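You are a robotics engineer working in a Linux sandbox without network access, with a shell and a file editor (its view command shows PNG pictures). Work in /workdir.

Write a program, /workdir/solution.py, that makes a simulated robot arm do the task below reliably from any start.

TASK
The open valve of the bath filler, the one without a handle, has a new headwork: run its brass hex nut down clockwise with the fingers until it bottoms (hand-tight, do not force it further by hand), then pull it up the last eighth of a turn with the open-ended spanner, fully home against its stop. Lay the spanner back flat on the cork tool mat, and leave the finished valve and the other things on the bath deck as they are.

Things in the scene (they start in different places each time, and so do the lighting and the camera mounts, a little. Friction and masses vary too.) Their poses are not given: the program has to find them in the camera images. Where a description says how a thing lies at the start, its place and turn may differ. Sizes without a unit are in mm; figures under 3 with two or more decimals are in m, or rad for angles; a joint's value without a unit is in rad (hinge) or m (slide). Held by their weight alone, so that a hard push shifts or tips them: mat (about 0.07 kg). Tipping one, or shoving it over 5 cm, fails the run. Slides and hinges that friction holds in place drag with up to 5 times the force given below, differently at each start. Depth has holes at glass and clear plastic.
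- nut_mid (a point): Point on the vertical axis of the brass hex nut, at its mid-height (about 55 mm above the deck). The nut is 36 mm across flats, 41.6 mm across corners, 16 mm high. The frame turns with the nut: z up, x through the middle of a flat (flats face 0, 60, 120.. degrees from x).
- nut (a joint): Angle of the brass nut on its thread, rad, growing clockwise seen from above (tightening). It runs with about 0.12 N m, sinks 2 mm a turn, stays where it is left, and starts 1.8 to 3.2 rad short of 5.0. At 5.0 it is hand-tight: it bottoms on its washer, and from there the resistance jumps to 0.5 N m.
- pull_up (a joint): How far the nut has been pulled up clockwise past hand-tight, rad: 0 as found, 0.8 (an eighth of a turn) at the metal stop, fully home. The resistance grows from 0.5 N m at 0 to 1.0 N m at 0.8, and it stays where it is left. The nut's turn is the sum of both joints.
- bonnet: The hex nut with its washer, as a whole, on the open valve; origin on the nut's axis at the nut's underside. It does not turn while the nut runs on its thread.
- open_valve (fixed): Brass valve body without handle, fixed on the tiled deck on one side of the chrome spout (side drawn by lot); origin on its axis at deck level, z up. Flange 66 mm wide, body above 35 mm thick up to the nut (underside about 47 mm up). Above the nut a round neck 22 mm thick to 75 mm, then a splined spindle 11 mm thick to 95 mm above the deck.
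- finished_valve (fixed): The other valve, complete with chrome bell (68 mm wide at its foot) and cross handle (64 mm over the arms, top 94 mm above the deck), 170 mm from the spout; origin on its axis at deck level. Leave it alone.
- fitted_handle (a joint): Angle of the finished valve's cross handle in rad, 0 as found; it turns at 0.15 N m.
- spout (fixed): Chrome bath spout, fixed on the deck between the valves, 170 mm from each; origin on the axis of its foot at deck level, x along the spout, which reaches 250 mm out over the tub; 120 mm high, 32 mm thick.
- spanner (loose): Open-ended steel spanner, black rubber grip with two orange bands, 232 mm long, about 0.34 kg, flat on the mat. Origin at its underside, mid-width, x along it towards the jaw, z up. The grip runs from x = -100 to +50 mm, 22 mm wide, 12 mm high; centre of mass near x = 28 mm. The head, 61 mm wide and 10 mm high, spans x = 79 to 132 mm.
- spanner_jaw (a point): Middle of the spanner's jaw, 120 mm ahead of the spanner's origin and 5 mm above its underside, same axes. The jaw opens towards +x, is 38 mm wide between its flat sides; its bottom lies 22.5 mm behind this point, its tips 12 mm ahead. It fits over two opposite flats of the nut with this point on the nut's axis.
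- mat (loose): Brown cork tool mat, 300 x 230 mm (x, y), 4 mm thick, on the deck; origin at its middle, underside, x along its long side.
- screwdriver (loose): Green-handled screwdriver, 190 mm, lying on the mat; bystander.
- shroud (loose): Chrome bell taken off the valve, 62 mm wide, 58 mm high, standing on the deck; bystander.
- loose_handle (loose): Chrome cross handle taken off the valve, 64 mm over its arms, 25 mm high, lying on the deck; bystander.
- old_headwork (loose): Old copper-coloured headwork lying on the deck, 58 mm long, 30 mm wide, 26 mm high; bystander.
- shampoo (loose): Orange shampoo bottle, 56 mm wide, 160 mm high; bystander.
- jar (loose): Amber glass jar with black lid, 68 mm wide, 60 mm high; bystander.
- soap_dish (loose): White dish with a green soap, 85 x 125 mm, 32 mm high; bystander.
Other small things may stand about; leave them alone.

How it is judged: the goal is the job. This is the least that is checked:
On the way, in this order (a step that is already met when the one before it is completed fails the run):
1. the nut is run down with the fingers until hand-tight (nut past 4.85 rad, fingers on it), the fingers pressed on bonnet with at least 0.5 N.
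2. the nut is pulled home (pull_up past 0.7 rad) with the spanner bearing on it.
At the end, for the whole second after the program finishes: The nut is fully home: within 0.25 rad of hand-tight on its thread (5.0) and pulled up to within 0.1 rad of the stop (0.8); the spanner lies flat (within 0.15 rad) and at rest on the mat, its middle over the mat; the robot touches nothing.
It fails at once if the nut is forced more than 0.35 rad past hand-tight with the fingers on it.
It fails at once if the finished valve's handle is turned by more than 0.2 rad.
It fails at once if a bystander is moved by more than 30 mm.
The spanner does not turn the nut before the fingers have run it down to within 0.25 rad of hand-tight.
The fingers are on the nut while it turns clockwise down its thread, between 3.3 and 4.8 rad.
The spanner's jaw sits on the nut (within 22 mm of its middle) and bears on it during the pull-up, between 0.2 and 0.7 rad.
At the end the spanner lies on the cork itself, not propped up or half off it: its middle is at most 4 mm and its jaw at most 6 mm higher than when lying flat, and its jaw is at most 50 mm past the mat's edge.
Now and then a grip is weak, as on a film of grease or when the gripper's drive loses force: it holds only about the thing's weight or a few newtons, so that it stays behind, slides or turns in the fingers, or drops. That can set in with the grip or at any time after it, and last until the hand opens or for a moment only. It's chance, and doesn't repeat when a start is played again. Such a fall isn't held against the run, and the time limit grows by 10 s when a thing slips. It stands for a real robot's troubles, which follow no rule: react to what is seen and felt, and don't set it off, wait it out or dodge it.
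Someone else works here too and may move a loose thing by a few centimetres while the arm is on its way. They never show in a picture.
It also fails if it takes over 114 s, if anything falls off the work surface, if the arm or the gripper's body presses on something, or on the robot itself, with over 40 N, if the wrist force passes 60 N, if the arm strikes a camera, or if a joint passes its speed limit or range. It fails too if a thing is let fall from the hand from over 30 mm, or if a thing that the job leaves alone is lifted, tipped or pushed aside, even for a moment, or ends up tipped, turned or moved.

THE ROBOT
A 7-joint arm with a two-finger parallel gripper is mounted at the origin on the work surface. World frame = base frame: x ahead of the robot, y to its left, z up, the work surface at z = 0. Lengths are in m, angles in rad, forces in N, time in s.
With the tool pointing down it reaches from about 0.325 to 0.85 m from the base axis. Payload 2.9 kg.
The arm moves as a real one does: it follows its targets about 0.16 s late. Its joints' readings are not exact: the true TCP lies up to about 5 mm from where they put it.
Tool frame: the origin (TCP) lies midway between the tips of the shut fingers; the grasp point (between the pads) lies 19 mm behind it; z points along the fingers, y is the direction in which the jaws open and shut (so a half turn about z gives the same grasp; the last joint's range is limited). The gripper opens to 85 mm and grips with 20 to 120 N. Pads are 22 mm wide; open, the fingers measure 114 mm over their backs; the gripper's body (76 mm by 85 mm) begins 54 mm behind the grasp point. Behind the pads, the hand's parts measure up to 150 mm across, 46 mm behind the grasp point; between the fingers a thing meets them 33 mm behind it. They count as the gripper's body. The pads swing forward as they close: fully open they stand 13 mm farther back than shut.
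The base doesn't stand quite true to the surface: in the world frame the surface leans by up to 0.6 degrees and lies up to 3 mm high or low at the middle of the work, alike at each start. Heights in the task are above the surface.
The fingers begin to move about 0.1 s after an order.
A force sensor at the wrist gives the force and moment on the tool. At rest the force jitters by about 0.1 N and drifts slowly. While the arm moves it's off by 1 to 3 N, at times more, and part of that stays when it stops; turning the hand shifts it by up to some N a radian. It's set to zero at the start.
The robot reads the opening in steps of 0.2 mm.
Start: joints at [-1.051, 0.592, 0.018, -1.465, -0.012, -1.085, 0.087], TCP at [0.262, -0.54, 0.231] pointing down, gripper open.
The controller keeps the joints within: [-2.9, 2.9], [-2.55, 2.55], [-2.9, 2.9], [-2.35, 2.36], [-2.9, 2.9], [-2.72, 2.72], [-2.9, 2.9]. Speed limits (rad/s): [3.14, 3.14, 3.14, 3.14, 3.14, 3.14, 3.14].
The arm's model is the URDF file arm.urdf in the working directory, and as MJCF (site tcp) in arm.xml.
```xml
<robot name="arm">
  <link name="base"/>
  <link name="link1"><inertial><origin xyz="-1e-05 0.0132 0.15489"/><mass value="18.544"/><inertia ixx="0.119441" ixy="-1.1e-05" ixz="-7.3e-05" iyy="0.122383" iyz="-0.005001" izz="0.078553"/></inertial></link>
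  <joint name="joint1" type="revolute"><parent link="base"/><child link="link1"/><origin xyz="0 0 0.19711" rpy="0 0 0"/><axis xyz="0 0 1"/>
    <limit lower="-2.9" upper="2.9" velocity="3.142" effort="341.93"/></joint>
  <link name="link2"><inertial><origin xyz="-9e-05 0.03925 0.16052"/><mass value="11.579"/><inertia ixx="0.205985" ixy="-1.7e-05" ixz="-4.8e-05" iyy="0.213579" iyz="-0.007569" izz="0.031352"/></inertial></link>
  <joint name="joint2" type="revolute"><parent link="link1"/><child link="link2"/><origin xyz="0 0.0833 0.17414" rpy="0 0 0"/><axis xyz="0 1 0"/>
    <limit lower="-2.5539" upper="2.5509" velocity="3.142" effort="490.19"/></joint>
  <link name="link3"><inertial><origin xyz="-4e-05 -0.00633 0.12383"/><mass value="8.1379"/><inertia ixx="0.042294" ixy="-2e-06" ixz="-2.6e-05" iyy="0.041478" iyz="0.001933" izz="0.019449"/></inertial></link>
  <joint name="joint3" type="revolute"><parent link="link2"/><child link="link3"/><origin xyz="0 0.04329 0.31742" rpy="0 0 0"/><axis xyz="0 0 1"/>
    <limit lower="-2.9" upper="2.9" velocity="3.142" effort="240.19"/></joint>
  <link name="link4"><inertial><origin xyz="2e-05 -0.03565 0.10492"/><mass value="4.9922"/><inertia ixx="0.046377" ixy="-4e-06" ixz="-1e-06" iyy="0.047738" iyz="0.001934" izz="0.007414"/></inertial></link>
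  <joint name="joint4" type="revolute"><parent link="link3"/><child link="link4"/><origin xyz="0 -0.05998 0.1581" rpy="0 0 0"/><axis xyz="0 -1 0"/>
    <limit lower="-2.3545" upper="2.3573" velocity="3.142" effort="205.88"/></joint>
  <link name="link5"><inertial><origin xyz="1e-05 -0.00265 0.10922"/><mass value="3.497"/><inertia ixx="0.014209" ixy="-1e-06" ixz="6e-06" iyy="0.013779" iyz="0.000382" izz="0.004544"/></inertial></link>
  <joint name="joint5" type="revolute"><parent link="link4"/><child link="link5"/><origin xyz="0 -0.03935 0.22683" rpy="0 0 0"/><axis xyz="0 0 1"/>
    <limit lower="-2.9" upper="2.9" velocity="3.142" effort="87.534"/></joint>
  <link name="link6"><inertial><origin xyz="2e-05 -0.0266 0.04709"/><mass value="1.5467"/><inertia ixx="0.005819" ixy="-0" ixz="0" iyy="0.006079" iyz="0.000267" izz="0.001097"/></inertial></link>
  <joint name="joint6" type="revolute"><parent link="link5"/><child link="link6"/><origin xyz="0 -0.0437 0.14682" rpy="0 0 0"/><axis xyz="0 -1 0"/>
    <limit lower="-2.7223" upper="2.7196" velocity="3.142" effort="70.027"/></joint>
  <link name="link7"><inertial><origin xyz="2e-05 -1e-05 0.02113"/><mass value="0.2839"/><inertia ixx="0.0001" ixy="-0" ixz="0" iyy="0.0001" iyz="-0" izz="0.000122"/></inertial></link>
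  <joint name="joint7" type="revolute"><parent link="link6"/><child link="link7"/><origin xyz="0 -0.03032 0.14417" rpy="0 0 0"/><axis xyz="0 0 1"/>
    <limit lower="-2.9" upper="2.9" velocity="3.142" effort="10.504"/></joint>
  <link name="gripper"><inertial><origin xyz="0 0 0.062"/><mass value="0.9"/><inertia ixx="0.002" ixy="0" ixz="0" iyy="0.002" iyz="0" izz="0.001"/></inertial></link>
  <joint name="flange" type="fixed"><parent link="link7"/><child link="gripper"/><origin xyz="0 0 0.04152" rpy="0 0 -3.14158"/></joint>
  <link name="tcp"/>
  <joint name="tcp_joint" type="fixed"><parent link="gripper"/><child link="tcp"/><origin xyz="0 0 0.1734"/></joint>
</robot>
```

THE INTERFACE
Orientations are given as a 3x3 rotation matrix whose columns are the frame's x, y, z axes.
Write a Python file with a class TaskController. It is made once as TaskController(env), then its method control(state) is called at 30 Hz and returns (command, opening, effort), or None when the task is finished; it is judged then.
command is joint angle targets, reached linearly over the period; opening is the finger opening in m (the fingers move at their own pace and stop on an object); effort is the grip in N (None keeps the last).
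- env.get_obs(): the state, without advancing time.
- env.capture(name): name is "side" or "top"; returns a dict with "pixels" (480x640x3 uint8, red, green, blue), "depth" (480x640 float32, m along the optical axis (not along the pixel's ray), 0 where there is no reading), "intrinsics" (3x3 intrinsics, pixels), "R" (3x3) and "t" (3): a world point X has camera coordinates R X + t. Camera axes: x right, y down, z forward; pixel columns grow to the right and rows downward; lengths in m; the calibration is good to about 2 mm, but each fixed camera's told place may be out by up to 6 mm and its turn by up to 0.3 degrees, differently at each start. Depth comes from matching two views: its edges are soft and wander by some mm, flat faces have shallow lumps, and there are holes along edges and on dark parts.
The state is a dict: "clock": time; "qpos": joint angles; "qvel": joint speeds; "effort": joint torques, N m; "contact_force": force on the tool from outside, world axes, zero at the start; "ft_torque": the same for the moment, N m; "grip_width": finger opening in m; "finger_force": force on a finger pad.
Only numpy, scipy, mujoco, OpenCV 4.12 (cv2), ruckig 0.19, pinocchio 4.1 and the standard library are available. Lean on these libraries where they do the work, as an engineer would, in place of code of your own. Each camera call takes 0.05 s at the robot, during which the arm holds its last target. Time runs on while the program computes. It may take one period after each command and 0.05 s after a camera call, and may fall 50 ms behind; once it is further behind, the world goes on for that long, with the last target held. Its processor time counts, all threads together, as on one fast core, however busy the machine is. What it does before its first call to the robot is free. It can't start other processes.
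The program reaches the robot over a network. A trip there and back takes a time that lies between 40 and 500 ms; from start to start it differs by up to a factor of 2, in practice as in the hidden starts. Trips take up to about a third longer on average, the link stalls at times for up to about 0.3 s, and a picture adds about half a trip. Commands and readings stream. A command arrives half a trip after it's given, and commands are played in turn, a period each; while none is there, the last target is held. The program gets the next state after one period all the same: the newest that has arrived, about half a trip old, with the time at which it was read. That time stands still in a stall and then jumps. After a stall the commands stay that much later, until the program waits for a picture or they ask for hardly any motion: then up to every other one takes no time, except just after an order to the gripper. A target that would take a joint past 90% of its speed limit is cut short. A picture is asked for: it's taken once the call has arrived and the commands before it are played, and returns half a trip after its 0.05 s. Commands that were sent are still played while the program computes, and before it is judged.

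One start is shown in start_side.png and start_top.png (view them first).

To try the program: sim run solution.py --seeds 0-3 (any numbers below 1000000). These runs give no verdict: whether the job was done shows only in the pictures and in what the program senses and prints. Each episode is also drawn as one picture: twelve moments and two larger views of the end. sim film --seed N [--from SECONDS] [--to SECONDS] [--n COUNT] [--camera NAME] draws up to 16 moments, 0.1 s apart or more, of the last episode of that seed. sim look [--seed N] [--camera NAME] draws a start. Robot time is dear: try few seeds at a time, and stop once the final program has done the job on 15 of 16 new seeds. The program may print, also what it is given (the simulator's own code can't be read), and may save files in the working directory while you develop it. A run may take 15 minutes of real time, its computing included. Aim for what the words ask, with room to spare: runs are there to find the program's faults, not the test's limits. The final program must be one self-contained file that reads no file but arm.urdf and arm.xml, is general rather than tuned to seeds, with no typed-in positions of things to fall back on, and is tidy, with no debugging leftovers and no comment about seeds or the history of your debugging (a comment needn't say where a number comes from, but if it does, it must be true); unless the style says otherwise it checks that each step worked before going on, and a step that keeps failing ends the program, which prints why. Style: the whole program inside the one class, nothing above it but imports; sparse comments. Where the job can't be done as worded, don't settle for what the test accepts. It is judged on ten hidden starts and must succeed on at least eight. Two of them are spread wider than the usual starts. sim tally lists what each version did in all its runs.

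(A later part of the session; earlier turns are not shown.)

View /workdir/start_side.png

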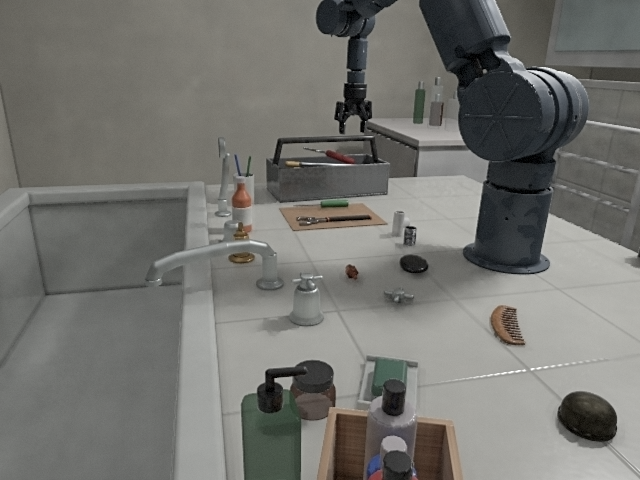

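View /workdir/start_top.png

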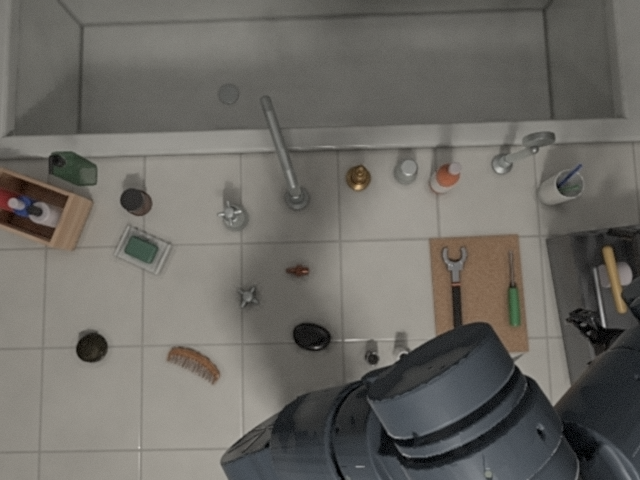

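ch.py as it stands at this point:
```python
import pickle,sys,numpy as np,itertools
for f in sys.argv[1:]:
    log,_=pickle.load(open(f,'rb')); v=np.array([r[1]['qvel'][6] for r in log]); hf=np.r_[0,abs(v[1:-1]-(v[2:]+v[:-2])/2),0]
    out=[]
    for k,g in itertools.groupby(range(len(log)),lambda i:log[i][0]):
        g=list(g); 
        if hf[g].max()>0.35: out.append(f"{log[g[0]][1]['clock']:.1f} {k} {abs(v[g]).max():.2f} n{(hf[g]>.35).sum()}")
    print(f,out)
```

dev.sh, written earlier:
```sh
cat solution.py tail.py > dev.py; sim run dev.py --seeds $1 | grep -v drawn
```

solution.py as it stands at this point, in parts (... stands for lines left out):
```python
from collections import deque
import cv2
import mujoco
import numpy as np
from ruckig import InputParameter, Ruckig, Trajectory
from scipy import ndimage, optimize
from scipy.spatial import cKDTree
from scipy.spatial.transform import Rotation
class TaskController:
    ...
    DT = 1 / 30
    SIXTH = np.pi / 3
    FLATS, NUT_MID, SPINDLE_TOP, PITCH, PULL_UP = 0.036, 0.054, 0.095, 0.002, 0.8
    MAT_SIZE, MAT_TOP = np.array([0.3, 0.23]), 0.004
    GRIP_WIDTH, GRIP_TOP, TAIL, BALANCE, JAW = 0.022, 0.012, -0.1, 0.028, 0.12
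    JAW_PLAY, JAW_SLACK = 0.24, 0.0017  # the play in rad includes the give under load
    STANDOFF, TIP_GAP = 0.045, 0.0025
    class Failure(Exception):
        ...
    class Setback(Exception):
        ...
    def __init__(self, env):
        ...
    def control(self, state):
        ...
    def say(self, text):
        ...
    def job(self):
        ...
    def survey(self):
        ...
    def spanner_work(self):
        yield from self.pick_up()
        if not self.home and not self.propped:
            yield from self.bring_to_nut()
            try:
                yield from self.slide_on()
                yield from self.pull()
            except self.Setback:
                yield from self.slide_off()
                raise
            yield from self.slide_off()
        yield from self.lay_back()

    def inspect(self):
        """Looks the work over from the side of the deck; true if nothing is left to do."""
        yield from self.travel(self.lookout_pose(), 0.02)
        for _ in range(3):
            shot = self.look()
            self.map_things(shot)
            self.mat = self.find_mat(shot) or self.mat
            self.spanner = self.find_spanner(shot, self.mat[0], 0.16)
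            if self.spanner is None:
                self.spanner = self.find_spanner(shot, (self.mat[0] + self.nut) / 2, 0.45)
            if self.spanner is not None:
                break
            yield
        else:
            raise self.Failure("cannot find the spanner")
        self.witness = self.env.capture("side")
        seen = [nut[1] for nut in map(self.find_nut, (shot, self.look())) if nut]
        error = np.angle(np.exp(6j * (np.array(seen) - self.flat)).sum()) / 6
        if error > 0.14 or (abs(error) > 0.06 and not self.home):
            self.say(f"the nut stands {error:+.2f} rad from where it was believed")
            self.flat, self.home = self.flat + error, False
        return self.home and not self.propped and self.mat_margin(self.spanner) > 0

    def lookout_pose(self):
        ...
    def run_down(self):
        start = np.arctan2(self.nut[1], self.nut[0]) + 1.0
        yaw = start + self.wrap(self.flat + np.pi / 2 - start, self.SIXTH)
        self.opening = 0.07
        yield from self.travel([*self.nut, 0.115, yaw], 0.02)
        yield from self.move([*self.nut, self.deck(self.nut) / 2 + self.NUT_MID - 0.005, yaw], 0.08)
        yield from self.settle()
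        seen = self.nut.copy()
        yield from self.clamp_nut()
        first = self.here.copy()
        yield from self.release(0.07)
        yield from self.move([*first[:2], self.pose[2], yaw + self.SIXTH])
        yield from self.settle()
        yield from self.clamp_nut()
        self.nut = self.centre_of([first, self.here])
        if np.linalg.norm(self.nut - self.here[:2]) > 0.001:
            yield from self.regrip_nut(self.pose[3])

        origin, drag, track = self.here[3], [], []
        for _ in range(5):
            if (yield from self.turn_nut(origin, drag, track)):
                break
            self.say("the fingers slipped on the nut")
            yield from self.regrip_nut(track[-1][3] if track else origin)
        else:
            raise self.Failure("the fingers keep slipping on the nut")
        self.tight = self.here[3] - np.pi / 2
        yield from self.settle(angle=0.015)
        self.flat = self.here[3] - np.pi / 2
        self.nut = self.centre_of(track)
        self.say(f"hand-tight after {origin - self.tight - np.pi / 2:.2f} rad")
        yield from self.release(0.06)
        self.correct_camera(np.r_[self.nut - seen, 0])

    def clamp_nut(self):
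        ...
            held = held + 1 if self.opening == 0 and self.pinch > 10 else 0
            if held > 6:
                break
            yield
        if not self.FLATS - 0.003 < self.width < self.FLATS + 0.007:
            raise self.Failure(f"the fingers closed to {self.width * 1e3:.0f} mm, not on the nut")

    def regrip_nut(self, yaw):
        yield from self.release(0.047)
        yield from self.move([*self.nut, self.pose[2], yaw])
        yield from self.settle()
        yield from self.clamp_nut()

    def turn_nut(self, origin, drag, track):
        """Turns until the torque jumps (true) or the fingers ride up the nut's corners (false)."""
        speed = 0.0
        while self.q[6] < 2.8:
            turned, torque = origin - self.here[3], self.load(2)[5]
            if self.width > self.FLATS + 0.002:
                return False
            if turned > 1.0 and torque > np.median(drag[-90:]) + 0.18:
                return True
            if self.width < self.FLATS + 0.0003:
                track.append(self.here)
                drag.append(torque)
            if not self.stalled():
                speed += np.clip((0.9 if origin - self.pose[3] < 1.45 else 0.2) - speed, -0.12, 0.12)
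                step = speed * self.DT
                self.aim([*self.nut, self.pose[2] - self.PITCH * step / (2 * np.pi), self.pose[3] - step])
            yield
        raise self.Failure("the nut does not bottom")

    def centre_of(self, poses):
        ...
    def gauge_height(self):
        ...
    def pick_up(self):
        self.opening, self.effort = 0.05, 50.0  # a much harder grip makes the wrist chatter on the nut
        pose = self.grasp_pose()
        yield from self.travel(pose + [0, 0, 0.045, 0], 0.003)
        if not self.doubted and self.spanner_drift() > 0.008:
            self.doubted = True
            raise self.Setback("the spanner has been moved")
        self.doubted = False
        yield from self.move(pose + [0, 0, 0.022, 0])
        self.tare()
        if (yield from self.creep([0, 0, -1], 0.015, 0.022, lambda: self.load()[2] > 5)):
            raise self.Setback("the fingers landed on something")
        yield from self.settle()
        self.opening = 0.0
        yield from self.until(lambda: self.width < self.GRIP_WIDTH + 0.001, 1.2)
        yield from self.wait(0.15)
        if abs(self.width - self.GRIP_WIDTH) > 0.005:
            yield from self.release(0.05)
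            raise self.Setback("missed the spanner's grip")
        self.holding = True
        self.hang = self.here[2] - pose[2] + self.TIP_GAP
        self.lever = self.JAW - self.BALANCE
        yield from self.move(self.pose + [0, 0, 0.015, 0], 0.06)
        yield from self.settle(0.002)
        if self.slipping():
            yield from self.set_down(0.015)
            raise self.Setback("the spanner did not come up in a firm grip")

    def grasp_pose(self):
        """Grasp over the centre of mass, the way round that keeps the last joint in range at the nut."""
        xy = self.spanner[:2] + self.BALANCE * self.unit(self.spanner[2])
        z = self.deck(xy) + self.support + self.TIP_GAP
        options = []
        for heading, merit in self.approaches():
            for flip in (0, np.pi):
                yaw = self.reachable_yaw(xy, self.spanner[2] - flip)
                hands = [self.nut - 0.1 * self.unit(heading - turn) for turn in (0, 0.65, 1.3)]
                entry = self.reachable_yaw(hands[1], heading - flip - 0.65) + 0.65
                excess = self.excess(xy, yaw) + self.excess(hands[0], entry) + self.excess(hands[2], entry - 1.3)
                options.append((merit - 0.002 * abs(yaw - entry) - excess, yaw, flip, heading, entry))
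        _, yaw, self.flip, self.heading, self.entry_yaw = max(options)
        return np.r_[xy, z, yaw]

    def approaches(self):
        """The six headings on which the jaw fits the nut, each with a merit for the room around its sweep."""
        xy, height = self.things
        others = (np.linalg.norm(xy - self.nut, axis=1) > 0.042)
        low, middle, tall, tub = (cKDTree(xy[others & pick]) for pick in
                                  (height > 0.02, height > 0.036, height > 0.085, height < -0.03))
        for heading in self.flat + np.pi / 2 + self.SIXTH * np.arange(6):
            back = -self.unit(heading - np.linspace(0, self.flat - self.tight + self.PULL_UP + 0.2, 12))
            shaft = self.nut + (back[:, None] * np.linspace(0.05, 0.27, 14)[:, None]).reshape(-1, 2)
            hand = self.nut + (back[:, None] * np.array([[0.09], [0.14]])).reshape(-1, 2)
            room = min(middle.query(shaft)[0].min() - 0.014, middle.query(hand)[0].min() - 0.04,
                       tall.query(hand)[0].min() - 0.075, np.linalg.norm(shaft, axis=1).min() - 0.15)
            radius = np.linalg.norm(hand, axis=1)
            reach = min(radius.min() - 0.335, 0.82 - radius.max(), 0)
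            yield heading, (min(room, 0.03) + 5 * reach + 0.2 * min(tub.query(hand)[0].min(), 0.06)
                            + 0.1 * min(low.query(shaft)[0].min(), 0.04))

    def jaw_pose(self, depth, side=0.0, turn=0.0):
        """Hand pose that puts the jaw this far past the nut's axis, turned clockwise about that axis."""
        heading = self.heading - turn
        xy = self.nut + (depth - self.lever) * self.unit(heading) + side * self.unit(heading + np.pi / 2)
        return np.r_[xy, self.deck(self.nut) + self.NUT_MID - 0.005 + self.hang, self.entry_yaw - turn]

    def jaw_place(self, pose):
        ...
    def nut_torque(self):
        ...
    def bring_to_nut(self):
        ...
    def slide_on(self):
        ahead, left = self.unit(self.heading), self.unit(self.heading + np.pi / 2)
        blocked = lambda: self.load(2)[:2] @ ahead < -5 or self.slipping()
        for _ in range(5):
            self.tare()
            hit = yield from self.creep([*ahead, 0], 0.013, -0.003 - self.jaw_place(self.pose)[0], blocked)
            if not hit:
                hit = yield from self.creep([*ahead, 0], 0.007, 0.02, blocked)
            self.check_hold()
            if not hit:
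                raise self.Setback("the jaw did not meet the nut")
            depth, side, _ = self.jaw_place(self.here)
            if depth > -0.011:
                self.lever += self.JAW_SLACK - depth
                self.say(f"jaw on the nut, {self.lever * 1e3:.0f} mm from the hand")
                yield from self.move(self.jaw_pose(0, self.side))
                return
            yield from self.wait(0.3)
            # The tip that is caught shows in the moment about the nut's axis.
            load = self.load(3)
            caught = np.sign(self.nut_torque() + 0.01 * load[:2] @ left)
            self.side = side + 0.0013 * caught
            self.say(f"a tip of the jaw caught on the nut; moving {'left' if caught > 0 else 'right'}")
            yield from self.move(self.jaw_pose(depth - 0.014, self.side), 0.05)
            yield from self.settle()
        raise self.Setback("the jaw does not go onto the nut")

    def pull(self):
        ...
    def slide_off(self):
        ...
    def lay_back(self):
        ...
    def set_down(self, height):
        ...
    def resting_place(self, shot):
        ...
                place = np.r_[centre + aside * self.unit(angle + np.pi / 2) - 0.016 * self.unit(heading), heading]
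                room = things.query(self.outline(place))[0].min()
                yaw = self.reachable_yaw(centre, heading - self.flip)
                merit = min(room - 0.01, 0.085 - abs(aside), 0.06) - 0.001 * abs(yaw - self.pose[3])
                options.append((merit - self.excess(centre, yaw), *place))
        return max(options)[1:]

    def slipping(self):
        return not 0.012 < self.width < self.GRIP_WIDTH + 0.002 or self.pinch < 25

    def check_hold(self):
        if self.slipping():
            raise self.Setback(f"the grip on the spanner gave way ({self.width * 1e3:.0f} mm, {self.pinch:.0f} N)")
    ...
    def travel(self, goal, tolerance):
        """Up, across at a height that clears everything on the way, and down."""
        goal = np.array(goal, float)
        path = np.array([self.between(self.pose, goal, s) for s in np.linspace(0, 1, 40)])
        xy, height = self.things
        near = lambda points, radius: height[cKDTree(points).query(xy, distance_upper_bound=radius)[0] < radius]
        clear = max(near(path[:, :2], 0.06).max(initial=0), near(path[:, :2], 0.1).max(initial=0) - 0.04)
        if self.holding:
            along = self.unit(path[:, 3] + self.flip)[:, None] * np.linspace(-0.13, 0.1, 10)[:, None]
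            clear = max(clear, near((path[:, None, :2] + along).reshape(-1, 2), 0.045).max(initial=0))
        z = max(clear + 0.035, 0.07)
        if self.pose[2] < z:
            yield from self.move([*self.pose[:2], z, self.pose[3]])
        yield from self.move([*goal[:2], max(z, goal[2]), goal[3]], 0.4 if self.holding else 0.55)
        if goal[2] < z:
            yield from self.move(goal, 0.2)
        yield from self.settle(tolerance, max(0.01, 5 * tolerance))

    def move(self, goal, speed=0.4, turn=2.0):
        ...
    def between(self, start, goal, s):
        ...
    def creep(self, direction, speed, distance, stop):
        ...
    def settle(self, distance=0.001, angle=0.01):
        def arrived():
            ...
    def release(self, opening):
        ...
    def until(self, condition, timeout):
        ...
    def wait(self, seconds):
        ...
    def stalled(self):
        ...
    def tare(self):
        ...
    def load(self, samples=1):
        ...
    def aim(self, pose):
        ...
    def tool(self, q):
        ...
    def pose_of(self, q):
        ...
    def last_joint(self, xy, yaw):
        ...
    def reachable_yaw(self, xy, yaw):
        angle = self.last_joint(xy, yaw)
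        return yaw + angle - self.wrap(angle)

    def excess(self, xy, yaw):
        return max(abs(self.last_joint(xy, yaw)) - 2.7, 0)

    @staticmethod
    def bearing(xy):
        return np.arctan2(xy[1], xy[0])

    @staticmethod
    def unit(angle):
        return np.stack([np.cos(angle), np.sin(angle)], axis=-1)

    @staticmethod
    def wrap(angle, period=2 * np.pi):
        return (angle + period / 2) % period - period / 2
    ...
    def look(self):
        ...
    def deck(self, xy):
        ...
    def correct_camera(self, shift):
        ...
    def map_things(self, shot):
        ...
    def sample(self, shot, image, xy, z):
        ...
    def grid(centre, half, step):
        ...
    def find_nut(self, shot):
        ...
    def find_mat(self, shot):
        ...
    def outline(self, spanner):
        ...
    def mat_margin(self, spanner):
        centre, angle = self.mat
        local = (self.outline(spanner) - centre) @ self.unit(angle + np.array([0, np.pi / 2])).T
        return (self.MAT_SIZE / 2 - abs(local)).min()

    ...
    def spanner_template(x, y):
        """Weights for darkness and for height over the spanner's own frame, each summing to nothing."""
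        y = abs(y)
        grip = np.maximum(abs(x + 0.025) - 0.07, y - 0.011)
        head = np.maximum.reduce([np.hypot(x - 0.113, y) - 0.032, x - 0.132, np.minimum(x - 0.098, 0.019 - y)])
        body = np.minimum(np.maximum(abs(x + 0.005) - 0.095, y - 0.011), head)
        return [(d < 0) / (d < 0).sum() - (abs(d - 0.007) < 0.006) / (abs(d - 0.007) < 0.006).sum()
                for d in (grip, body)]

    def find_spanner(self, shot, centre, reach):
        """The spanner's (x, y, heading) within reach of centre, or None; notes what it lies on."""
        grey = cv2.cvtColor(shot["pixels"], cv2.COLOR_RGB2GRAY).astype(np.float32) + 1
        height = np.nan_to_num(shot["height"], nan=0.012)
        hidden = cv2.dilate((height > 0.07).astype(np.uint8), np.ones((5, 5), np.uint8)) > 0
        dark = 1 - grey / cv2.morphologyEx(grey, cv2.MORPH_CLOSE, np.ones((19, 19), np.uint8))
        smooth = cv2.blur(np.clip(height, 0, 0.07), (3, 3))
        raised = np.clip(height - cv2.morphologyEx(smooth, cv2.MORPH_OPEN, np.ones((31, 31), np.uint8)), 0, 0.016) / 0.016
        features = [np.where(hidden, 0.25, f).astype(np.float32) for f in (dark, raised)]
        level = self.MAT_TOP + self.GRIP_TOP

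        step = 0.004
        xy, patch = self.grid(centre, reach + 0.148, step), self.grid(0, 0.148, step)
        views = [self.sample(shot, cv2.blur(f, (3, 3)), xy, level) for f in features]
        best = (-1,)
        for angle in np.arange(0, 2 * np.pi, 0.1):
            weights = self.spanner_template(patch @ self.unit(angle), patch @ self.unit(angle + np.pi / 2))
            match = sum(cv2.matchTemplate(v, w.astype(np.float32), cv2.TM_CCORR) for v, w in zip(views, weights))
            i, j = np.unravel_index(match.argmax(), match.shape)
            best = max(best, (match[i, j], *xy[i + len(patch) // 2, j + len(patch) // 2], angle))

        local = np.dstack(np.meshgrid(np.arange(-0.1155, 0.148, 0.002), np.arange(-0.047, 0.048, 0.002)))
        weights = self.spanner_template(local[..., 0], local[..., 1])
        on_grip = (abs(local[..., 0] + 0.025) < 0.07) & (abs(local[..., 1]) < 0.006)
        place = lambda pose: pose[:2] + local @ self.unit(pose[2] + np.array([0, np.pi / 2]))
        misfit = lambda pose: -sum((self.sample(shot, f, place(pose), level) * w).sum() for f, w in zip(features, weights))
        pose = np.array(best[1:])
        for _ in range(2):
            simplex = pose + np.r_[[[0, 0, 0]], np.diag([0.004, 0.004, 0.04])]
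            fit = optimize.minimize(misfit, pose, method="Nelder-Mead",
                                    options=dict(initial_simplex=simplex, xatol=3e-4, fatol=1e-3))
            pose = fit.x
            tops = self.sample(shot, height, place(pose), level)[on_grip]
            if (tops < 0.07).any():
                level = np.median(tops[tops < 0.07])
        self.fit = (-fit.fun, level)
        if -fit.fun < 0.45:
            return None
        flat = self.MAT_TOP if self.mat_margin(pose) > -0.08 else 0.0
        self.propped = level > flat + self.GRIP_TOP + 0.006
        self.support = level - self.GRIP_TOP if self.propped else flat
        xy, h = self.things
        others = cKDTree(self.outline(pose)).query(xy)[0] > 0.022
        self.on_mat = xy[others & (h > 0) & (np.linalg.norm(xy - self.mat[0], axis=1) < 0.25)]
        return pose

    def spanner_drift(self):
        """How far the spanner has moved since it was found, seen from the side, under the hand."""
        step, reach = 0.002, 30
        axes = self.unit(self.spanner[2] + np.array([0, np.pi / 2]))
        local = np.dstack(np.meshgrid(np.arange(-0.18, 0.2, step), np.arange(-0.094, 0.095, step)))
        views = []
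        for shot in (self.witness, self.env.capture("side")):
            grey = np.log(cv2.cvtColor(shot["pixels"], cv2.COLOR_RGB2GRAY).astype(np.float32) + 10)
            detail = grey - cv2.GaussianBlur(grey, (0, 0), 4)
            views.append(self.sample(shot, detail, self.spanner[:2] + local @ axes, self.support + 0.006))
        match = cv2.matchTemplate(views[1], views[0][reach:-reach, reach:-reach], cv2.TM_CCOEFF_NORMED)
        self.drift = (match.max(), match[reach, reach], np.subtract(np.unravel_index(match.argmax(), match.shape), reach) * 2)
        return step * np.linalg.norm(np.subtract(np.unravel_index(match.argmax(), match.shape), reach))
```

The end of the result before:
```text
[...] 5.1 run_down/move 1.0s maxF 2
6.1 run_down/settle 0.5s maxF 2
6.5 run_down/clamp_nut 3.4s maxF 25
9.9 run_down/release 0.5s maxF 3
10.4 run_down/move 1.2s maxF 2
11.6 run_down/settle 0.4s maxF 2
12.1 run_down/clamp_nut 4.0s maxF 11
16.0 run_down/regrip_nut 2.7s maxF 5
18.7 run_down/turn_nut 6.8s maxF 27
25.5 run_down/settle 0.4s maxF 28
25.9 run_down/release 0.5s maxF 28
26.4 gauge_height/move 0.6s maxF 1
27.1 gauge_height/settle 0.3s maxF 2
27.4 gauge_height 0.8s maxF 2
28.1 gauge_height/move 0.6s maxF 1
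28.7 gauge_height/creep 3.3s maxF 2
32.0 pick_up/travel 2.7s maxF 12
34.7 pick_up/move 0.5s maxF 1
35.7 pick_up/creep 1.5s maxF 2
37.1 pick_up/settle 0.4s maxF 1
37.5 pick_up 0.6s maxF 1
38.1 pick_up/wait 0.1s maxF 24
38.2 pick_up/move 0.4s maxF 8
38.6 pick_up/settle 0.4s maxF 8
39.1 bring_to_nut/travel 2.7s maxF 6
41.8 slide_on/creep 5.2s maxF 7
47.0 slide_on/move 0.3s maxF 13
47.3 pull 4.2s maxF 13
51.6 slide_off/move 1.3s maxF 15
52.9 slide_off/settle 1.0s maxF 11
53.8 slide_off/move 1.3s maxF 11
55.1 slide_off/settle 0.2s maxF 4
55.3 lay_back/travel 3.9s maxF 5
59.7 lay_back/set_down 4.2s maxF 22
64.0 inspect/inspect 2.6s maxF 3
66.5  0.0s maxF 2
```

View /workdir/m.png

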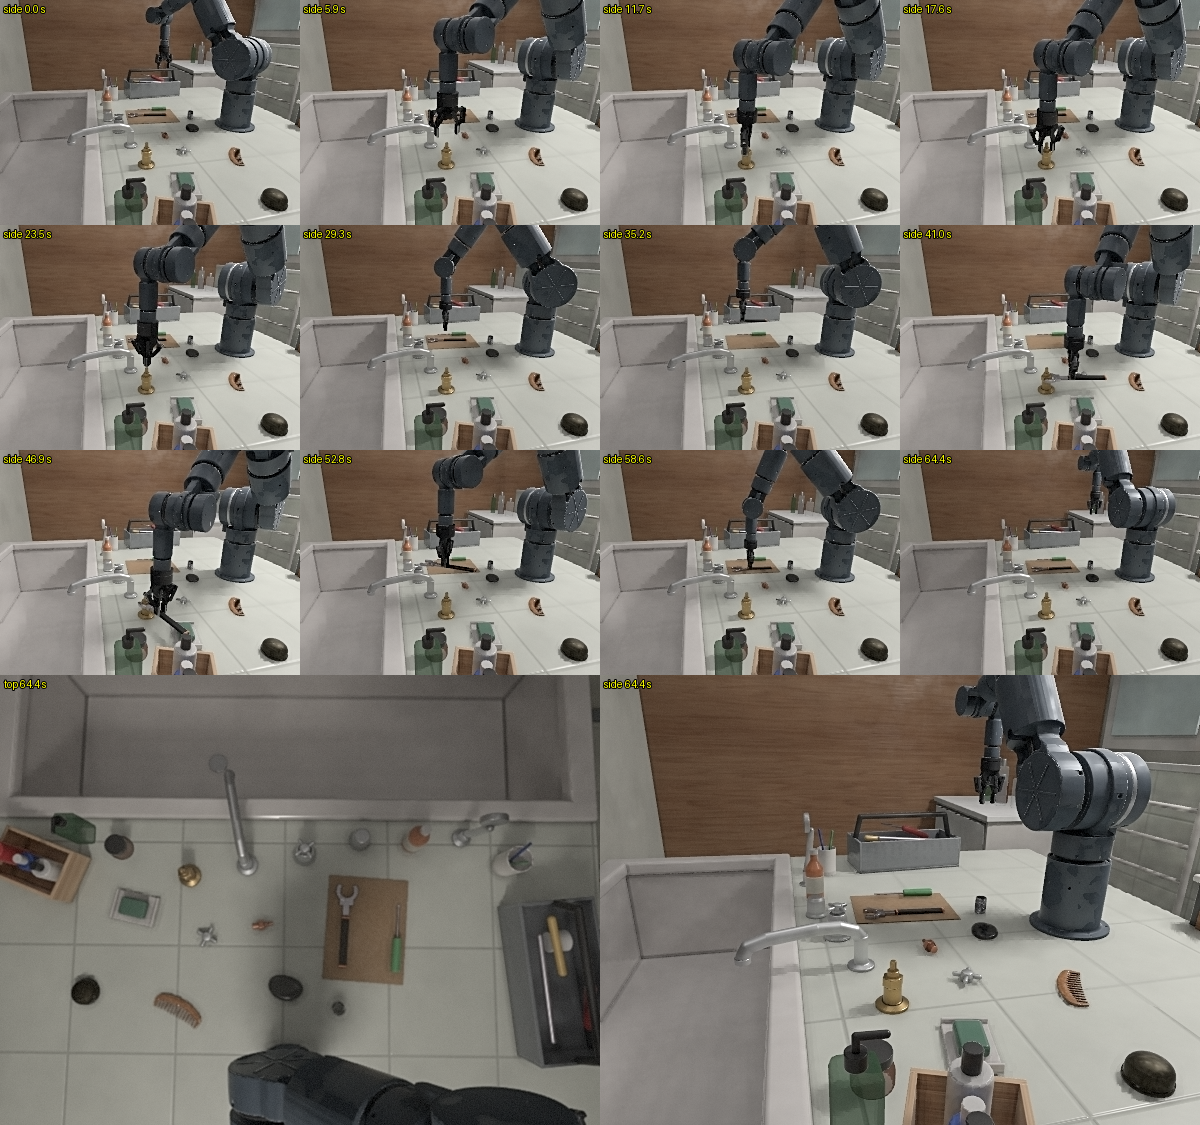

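```bash
cd /workdir; python - <<'E'
import pickle,numpy as np
for f in ('2207430','2210034','2206032','2206515','2156683','2159227'):
    log,_=pickle.load(open(f'data/r_{f}.pkl','rb'))
    i=max(k for k,r in enumerate(log) if r[0]=='pick_up/creep'); j=min(k for k,r in enumerate(log) if r[0].startswith('bring'))
    W=lambda a,b:np.mean([np.r_[r[1]['contact_force'],r[1]['ft_torque']] for r in log[a:b]],0)
    d=W(j,j+10)-W(i-5,i+8); y=log[j][3][3]; u=np.array([np.cos(y),np.sin(y)]);v=np.array([-np.sin(y),np.cos(y)])
    print(f,d[2].round(2),'com ahead mm',(d[3:5]@v/-d[2]*1e3).round(1),(d[:2]@u).round(2))
exec(open('ed.py').read())
span("    def regrip_nut","    def turn_nut",'''    def regrip_nut(self, yaw):
        """Grips afresh, and again if the opening shows that the pads are not on two flats."""
        for _ in range(3):
            yield from self.release(0.047)
            yield from self.move([*self.nut, self.pose[2], yaw])
            yield from self.settle()
            yield from self.clamp_nut()
            if self.width < self.FLATS + 0.0003:
                return
            skew = np.pi / 6 - np.arccos(min((self.width + 0.0006) * np.cos(np.pi / 6) / self.FLATS, 1))
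            yaw += np.sign(self.load(6)[5]) * skew

''')
rep("if np.linalg.norm(self.nut - self.here[:2]) > 0.001:","if np.linalg.norm(self.nut - self.here[:2]) > 0.001 or self.width > self.FLATS + 0.0003:")
rep('''        for _ in range(5):
            if (yield from self.turn_nut(origin, drag, track)):''','''        for slips in range(5):
            if (yield from self.turn_nut(origin - (0.9 if slips else 1.45), origin - 0.9, drag, track)):''')
span("    def turn_nut","            if self.width < self.FLATS + 0.0003:\n                track",'''    def turn_nut(self, slow_yaw, alert_yaw, drag, track):
        """Turns until the torque jumps (true) or the fingers lose the flats (false)."""
        speed = 0.0
        while self.q[6] < 2.8:
            torque = self.load(2)[5]
            if self.width > self.FLATS + 0.002 or self.pinch < 8:
                return False
            if self.here[3] < alert_yaw and drag and torque > np.median(drag[-90:]) + 0.18:
                return True
''')
rep("(0.9 if origin - self.pose[3] < 1.45 else 0.2)","(0.9 if self.pose[3] > slow_yaw else 0.2)")
rep("self.NUT_MID - 0.005 + self.hang","self.NUT_MID - 0.003 + self.hang")
rep('''        for _ in range(5):
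            self.tare()
            hit''','''        for _ in range(4):
            self.tare()
            hit''')
span("            back = -self.unit(heading - np.linspace","            room = min(",'''            sweep = [(turn, 0.0) for turn in np.linspace(0, to_go + 0.38, 14)]
            turn, out = np.array(sweep + [(0, self.STANDOFF), (to_go + 0.05, self.STANDOFF)]).T
            back = -self.unit(heading - turn)
            shaft = np.vstack([self.nut + back * (out + r)[:, None] for r in np.linspace(0.05, 0.225, 12)])
            hand = self.nut + back * (out + self.JAW - self.BALANCE)[:, None]
''')
rep("        for heading in self.flat + np.pi / 2","        to_go = self.flat - self.tight + self.PULL_UP\n        for heading in self.flat + np.pi / 2")
# picking from awkward places
rep('''        xy = self.spanner[:2] + self.BALANCE * self.unit(self.spanner[2])
        z = self.deck(xy) + self.support + self.TIP_GAP
''','''        along = max(np.arange(-0.072, 0.04, 0.01), key=self.grasp_merit)
        self.lever = self.JAW - along
        self.awkward = self.propped or abs(along - self.BALANCE) > 0.015
        xy = self.spanner[:2] + along * self.unit(self.spanner[2])
        z = self.deck(xy) + np.polyval(self.underside, along) + self.TIP_GAP
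''')
rep('"""Grasp over the centre of mass, the way round','"""Where to take the spanner, the way round')
rep('''    def approaches(self):''','''    def grasp_merit(self, along):
        """Favours the centre of mass, provided that the fingers and the hand have room there."""
        xy, height = self.things
        x, y = np.abs((xy - self.spanner[:2]) @ self.axes(self.spanner[2]).T - [along, 0]).T
        over = height - np.polyval(self.underside, along)
        gaps = np.r_[np.maximum(x - 0.012, y - 0.04)[(y > 0.021) & (over > 0.01)],
                     np.maximum(x - 0.02, y - 0.055)[over > 0.04], np.maximum(x - 0.04, y - 0.07)[over > 0.06]]
        radius = np.linalg.norm(self.spanner[:2] + along * self.unit(self.spanner[2]))
        return gaps.min(initial=0.004) + min(radius - 0.325, 0) - 0.05 * abs(along - self.BALANCE)

    def approaches(self):''')
rep('''        self.lever = self.JAW - self.BALANCE
        yield from self.move(self.pose + [0, 0, 0.015, 0], 0.06)
''','''        if self.at_valve():
            yield from self.move(self.pose + np.r_[-self.STANDOFF * self.unit(self.spanner[2]), 0.004, 0], 0.03)
        yield from self.move(self.pose + [0, 0, 0.015, 0], 0.06)
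''')
rep('''    def slipping(self):''','''    def at_valve(self):
        """Whether the spanner was found with its jaw round the valve."""
        return np.linalg.norm(self.spanner[:2] + self.JAW * self.unit(self.spanner[2]) - self.nut) < 0.045

    def slipping(self):''')
rep("if not self.home and not self.propped:","if not self.home and not self.awkward:")
rep("        error = np.angle(np.exp(6j * (np.array(seen) - self.flat)).sum()) / 6\n","        error = 0.0 if self.at_valve() else np.angle(np.exp(6j * (np.array(seen) - self.flat)).sum()) / 6\n")
rep('''.reshape(-1, 2), 0.045).max(initial=0))
''','''.reshape(-1, 2), 0.045).max(initial=0))
            clear += 0.04 * self.awkward
''')
rep("np.linspace(-0.13, 0.1, 10)[:, None]","(self.lever - np.linspace(0, 0.22, 10))[:, None]")
rep("self.support + 0.006))","self.underside[1] + 0.006))")
rep("        axes = self.unit(self.spanner[2] + np.array([0, np.pi / 2]))\n","        axes = self.axes(self.spanner[2])\n")
rep("self.unit(angle + np.array([0, np.pi / 2])).T","self.axes(angle).T")
rep("self.unit(pose[2] + np.array([0, np.pi / 2]))","self.axes(pose[2])")
rep('''    @staticmethod
    def wrap''','''    def axes(self, angle):
        return self.unit(angle + np.array([0, np.pi / 2]))

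    @staticmethod
    def wrap''')
span("            tops = self.sample(shot, height","        self.fit =",'''            tops = self.sample(shot, height, place(pose), level)
            level = np.median(tops[on_grip])
''')
span("        flat = self.MAT_TOP if self.mat_margin","        xy, h = self.things\n        others",'''        tail, neck = (np.median(tops[on_grip & (abs(local[..., 0] - x) < 0.02)]) for x in (-0.075, 0.025))
        lying = self.MAT_TOP if self.mat_margin(pose) > -0.08 else 0.0
        self.propped = max(tail, neck) > lying + self.GRIP_TOP + 0.007
        self.underside = np.polyfit([-0.075, 0.025], np.array([tail, neck]) - self.GRIP_TOP, 1) if self.propped else [0, lying]
        self.fit = (-fit.fun, tail, neck)
''')
save()
E
sh dev.sh 7-12 | tee out.txt | grep -v -e drift; python ch.py $(grep -o 'data/r.*pkl' out.txt)
```

```text
2207430 -3.37 com ahead mm -9.6 -0.0
2210034 -3.84 com ahead mm 3.0 -0.03
2206032 -2.73 com ahead mm -6.5 0.18
2206515 -2.66 com ahead mm -9.6 0.2
2156683 -3.81 com ahead mm -8.6 0.05
2159227 -2.74 com ahead mm -6.7 0.21
seed 7: ran (68.23 s, 0.21 s of it while the program computed)
  peaks (forces smoothed over 0.04 s; joint_speed as a share of its limit): {'wrist_N': 32.42, 'joint_speed': 0.64}
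  printed:
    [  1.2 s] spanner [ 0.4981 -0.2522  0.1644] fit [1.018 0.016 0.016]
    [ 26.3 s] hand-tight after 2.58 rad
    [ 26.7 s] shift [-0.6  3.4  0. ] deck -0.5
    [ 31.1 s] shift [0.  0.  0.1] deck -0.4
    [ 48.0 s] jaw on the nut, 88 mm from the hand
    [ 52.0 s] at the stop with 1.3 N m, +0.05 rad from where it was expected
    [ 65.3 s] spanner [ 0.5162 -0.2877  3.2106] fit [1.005 0.015 0.015]
    [ 65.3 s] seen turn past tight 0.78 believed 0.80 margin 0.032
    [ 65.3 s] done: the nut is home and the spanner lies on the mat
    data/r_2228597.pkl
seed 8: ran (67.63 s, 0.21 s of it while the program computed)
  peaks (forces smoothed over 0.04 s; joint_speed as a share of its limit): {'wrist_N': 24.12, 'joint_speed': 0.53}
  printed:
    [  1.2 s] spanner [ 0.3681 -0.2347 -0.0232] fit [1.009 0.013 0.015]
    [ 26.4 s] hand-tight after 2.94 rad
    [ 26.8 s] shift [-3.7  2.4  0. ] deck 2.5
    [ 31.5 s] shift [ 0.   0.  -2.6] deck -0.1
    [ 47.4 s] jaw on the nut, 91 mm from the hand
    [ 51.2 s] at the stop with 1.5 N m, +0.02 rad from where it was expected
    [ 64.7 s] spanner [ 0.3715 -0.3104  0.0016] fit [1.048 0.015 0.015]
    [ 64.7 s] seen turn past tight 0.73 believed 0.80 margin 0.032
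    [ 64.7 s] done: the nut is home and the spanner lies on the mat
    data/r_2232739.pkl
seed 9: ran (58.73 s, 0.27 s of it while the program computed)
  peaks (forces smoothed over 0.04 s; joint_speed as a share of its limit): {'wrist_N': 27.19, 'joint_speed': 0.53}
  printed:
    [  1.2 s] spanner [ 0.4056 -0.1953  0.1854] fit [0.939 0.016 0.014]
    [ 18.0 s] hand-tight after 2.06 rad
    [ 18.4 s] shift [-7.4 -0.   0. ] deck 6.7
    [ 23.6 s] shift [ 0.   0.  -6.8] deck -0.1
    [ 38.8 s] jaw on the nut, 87 mm from the hand
    [ 43.2 s] at the stop with 1.4 N m, +0.10 rad from where it was expected
    [ 56.2 s] spanner [ 0.4365 -0.2401  3.1912] fit [0.988 0.016 0.014]
    [ 56.2 s] seen turn past tight 0.87 believed 0.80 margin 0.034
    [ 56.2 s] done: the nut is home and the spanner lies on the mat
    data/r_2230222.pkl
seed 10: ran (57.77 s, 0.23 s of it while the program computed)
  peaks (forces smoothed over 0.04 s; joint_speed as a share of its limit): {'wrist_N': 21.59, 'joint_speed': 0.61}
  printed:
    [  1.2 s] spanner [ 0.4865 -0.2378  2.7178] fit [0.973 0.015 0.014]
    [ 19.5 s] hand-tight after 2.15 rad
    [ 19.9 s] shift [-2.4  1.4  0. ] deck -3.3
    [ 23.5 s] shift [0.  0.  2.9] deck -0.4
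    [ 38.6 s] jaw on the nut, 85 mm from the hand
    [ 42.3 s] at the stop with 1.5 N m, +0.02 rad from where it was expected
    [ 55.1 s] spanner [ 0.4127 -0.2417  3.0638] fit [0.969 0.015 0.015]
    [ 55.1 s] seen turn past tight 0.74 believed 0.80 margin 0.030
    [ 55.1 s] done: the nut is home and the spanner lies on the mat
    data/r_2227642.pkl
seed 11: ran (68.83 s, 0.23 s of it while the program computed)
  peaks (forces smoothed over 0.04 s; joint_speed as a share of its limit): {'wrist_N': 13.56, 'joint_speed': 0.53}
  printed:
    [  1.2 s] spanner [ 0.3679 -0.3805  6.0791] fit [0.985 0.014 0.016]
    [ 25.3 s] hand-tight after 2.83 rad
    [ 25.7 s] shift [3.2 2.7 0. ] deck 4.0
    [ 30.6 s] shift [ 0.   0.  -4.2] deck -0.2
    [ 47.8 s] jaw on the nut, 89 mm from the hand
    [ 51.8 s] at the stop with 1.4 N m, +0.07 rad from where it was expected
    [ 66.1 s] spanner [ 0.388  -0.3763 -0.0093] fit [0.961 0.013 0.015]
    [ 66.1 s] seen turn past tight 0.80 believed 0.80 margin 0.031
    [ 66.1 s] done: the nut is home and the spanner lies on the mat
    data/r_2237471.pkl
seed 12: ran (69.13 s, 0.24 s of it while the program computed)
  peaks (forces smoothed over 0.04 s; joint_speed as a share of its limit): {'wrist_N': 19.21, 'joint_speed': 0.63}
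  printed:
    [  1.3 s] spanner [ 0.4592 -0.296   0.3127] fit [0.997 0.015 0.014]
    [ 25.9 s] hand-tight after 2.87 rad
    [ 26.4 s] shift [-2.2 -1.7  0. ] deck 3.5
    [ 31.6 s] shift [ 0.   0.  -3.9] deck -0.4
    [ 47.6 s] jaw on the nut, 89 mm from the hand
    [ 51.7 s] at the stop with 1.3 N m, +0.06 rad from where it was expected
    [ 65.9 s] spanner [ 0.4924 -0.3223  3.2519] fit [0.99  0.015 0.013]
    [ 65.9 s] seen turn past tight 0.85 believed 0.80 margin 0.028
    [ 65.9 s] done: the nut is home and the spanner lies on the mat
    data/r_2238348.pkl
6 run
data/r_2228597.pkl []
data/r_2232739.pkl []
data/r_2230222.pkl []
data/r_2227642.pkl []
data/r_2237471.pkl []
data/r_2238348.pkl []
```

```bash
cd /workdir; cat > b.py <<'E'
import pickle,glob,numpy as np,cv2
from solution import *
class Env:
    def capture(s,n): return dict(s.c)
acc=[]
for f in sorted(glob.glob('data/r_22[23]*')):
    log,(shots,sides)=pickle.load(open(f,'rb'))
    e=Env();e.c=shots[0][1];T=TaskController(e);T.here=log[40][3];list(T.survey());sh=T.look()
    loc=np.dstack(np.meshgrid(np.arange(-0.13,0.16,0.001),np.arange(-0.05,0.05,0.001)))
    xy=T.spanner[:2]+loc@T.axes(T.spanner[2])
    acc.append(np.dstack([T.sample(sh,sh['pixels'],xy,.015),T.sample(sh,np.nan_to_num(sh['height'],nan=.012),xy,.015)]))
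a=np.mean(acc,0); h=np.clip(a[...,3]/.02*255,0,255)
im=np.vstack([a[...,2::-1]*1.6,np.dstack([h]*3)]).clip(0,255).astype('u1'); im=cv2.resize(im,None,fx=4,fy=4)
for x in (-100,50,79,97.5,132): cv2.line(im,(int((x+130)*4+2),0),(int((x+130)*4+2),800),(0,0,255),1)
cv2.imwrite('m.png',im)
E
python b.py
cat > inj.py <<'E'

_Dev = TaskController
class TaskController(_Dev):
    n=0
    def control(self,state):
        r=super().control(state)
        if r is None: return r
        tag=self.log[-1][0]
        if self.n==0 and (COND): self.n=1; self.say('INJECT')
        if 0<self.n<14: self.n+=1; return r[0],0.04,r[2]
        return r
E
cat > inj.sh <<'E'
(cat solution.py tail.py; sed "s#COND#$2#" inj.py) > ex.py; sim run ex.py --seeds $1 | grep -v -e drift -e shift
E
sh inj.sh 9 "tag=='pull' and self.jaw_place(self.here)[2]>0.5"
```

View /workdir/m.png

```text
seed 9: ran (89.72 s, 0.4 s of it while the program computed)
  peaks (forces smoothed over 0.04 s; joint_speed as a share of its limit): {'wrist_N': 27.19, 'joint_speed': 0.63}
  printed:
    [  1.2 s] spanner [ 0.4056 -0.1953  0.1854] fit [0.939 0.016 0.014]
    [ 18.0 s] hand-tight after 2.06 rad
    [ 38.8 s] jaw on the nut, 87 mm from the hand
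    [ 41.1 s] INJECT
    [ 44.0 s] setback: the grip on the spanner gave way (24 mm, 4 N)
    [ 52.4 s] spanner [ 0.4405 -0.2397  3.1992] fit [0.978 0.014 0.015]
    [ 52.4 s] the nut stands -0.07 rad from where it was believed
    [ 52.4 s] seen turn past tight 0.52 believed 0.55 margin 0.030
    [ 70.7 s] jaw on the nut, 89 mm from the hand
    [ 73.2 s] at the stop with 1.3 N m, +0.06 rad from where it was expected
    [ 87.1 s] spanner [ 0.4348 -0.2014  3.1931] fit [0.982 0.016 0.013]
    [ 87.1 s] seen turn past tight 0.79 believed 0.80 margin 0.033
    [ 87.1 s] done: the nut is home and the spanner lies on the mat
    data/r_2257593.pkl
seed 9 drawn, picture: /workdir/pics/film_31_9.png
1 run
```

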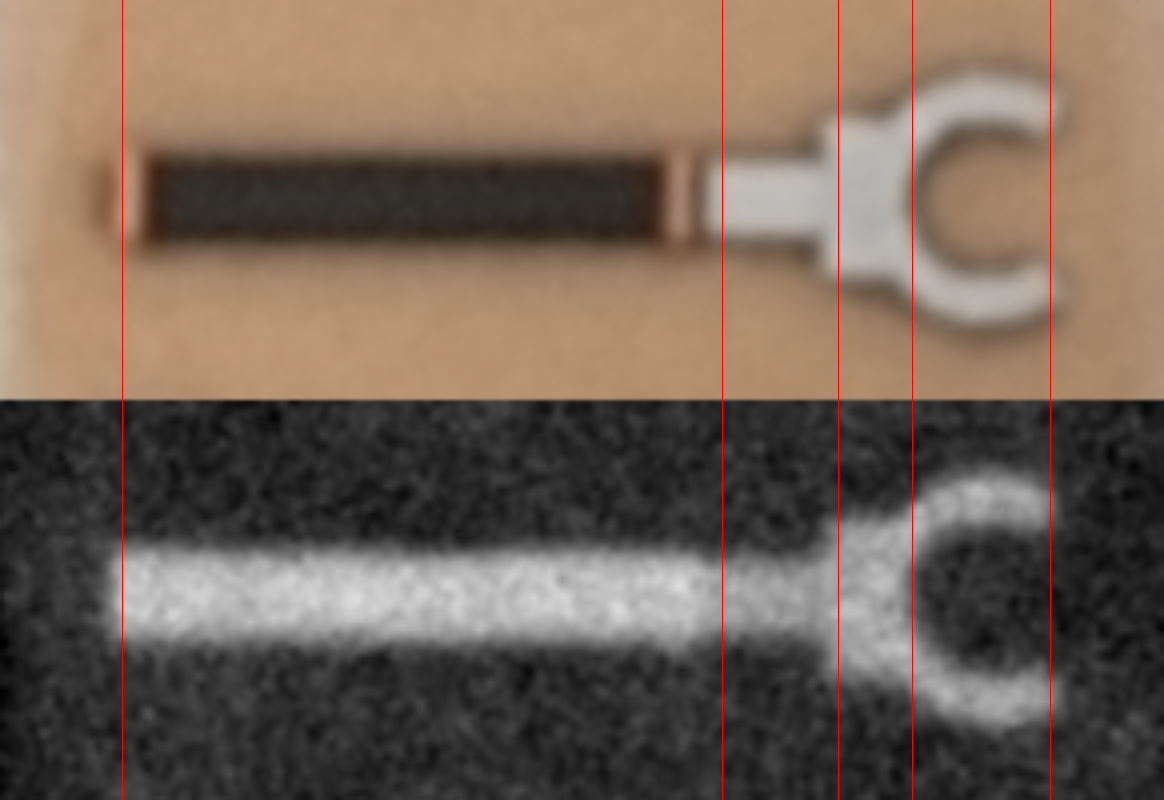

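```bash
cd /workdir; sed -i 's/grip = np.maximum(abs(x + 0.025) - 0.07, y - 0.011)/grip = np.maximum(abs(x + 0.025) - 0.065, y - 0.011)/; s/on_grip = (abs(local\[..., 0\] + 0.025) < 0.07)/on_grip = (abs(local[..., 0] + 0.025) < 0.065)/' solution.py; sed -i 's/self.n<14: self.n+=1; return r\[0\],0.04/self.n<28: self.n+=1; return r[0],0.045/' inj.py
sh inj.sh 10 "tag=='pull' and self.jaw_place(self.here)[2]>0.5"; sh inj.sh 6 "tag.startswith('bring') and self.pose[1]>0.03"
```

```text
seed 10: ran (113.52 s, 0.42 s of it while the program computed)
  peaks (forces smoothed over 0.04 s; joint_speed as a share of its limit): {'wrist_N': 28.49, 'joint_speed': 0.64}
  printed:
    [  1.2 s] spanner [ 0.489  -0.2388  2.7186] fit [0.982 0.015 0.014]
    [ 19.5 s] hand-tight after 2.15 rad
    [ 38.1 s] jaw on the nut, 89 mm from the hand
    [ 40.4 s] INJECT
    [ 43.3 s] setback: the grip on the spanner gave way (22 mm, 9 N)
    [ 46.5 s] spanner [ 0.6591 -0.1334  2.2083] fit [1.141 0.012 0.018]
    [ 46.5 s] seen turn past tight 0.46 believed 0.49 margin -0.110
    [ 64.9 s] jaw on the nut, 92 mm from the hand
    [ 72.3 s] setback: felt no stop
    [ 83.6 s] spanner [ 0.462  -0.2633  0.0446] fit [0.894 0.016 0.016]
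    [ 83.6 s] seen turn past tight 0.45 believed 0.49 margin 0.031
    [ 99.1 s] jaw on the nut, 93 mm from the hand
    [101.6 s] at the stop with 1.3 N m, +0.02 rad from where it was expected
    data/r_2275017.pkl
seed 10 drawn, picture: /workdir/pics/film_32_10.png
1 run
seed 6: ran (113.57 s, 0.77 s of it while the program computed)
  peaks (forces smoothed over 0.04 s; joint_speed as a share of its limit): {'wrist_N': 55.38, 'joint_speed': 0.64}
  printed:
    [  1.2 s] spanner [ 0.4333 -0.2217  6.1364] fit [0.896 0.015 0.015]
    [ 21.7 s] hand-tight after 1.85 rad
    [ 36.6 s] INJECT
    [ 38.8 s] setback: the grip on the spanner gave way (0 mm, 0 N)
    [ 42.4 s] spanner [ 0.41   -0.3038  3.0641] fit [0.478 0.012 0.027]
    [ 42.4 s] seen turn past tight 0.07 believed 0.07 margin -0.002
    [ 57.4 s] spanner None fit [0.434 0.014]
    [ 57.4 s] spanner [0.5057 0.0822 6.0426] fit [1.145 0.041 0.026]
    [ 57.4 s] seen turn past tight 0.08 believed 0.07 margin -0.216
    [ 75.3 s] spanner [ 0.4421 -0.2558  3.0756] fit [0.894 0.016 0.015]
    [ 75.3 s] seen turn past tight 0.06 believed 0.07 margin 0.033
    [ 84.2 s] setback: the spanner did not come up in a firm grip
    [ 87.0 s] spanner [ 0.442  -0.2538  3.0717] fit [0.922 0.015 0.015]
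    [ 87.0 s] seen turn past tight 0.07 believed 0.07 margin 0.032
    [104.0 s] jaw on the nut, 92 mm from the hand
    [108.0 s] at the stop with 1.4 N m, +0.05 rad from where it was expected
    data/r_2297560.pkl
seed 6 drawn, picture: /workdir/pics/film_33_6.png
1 run
```

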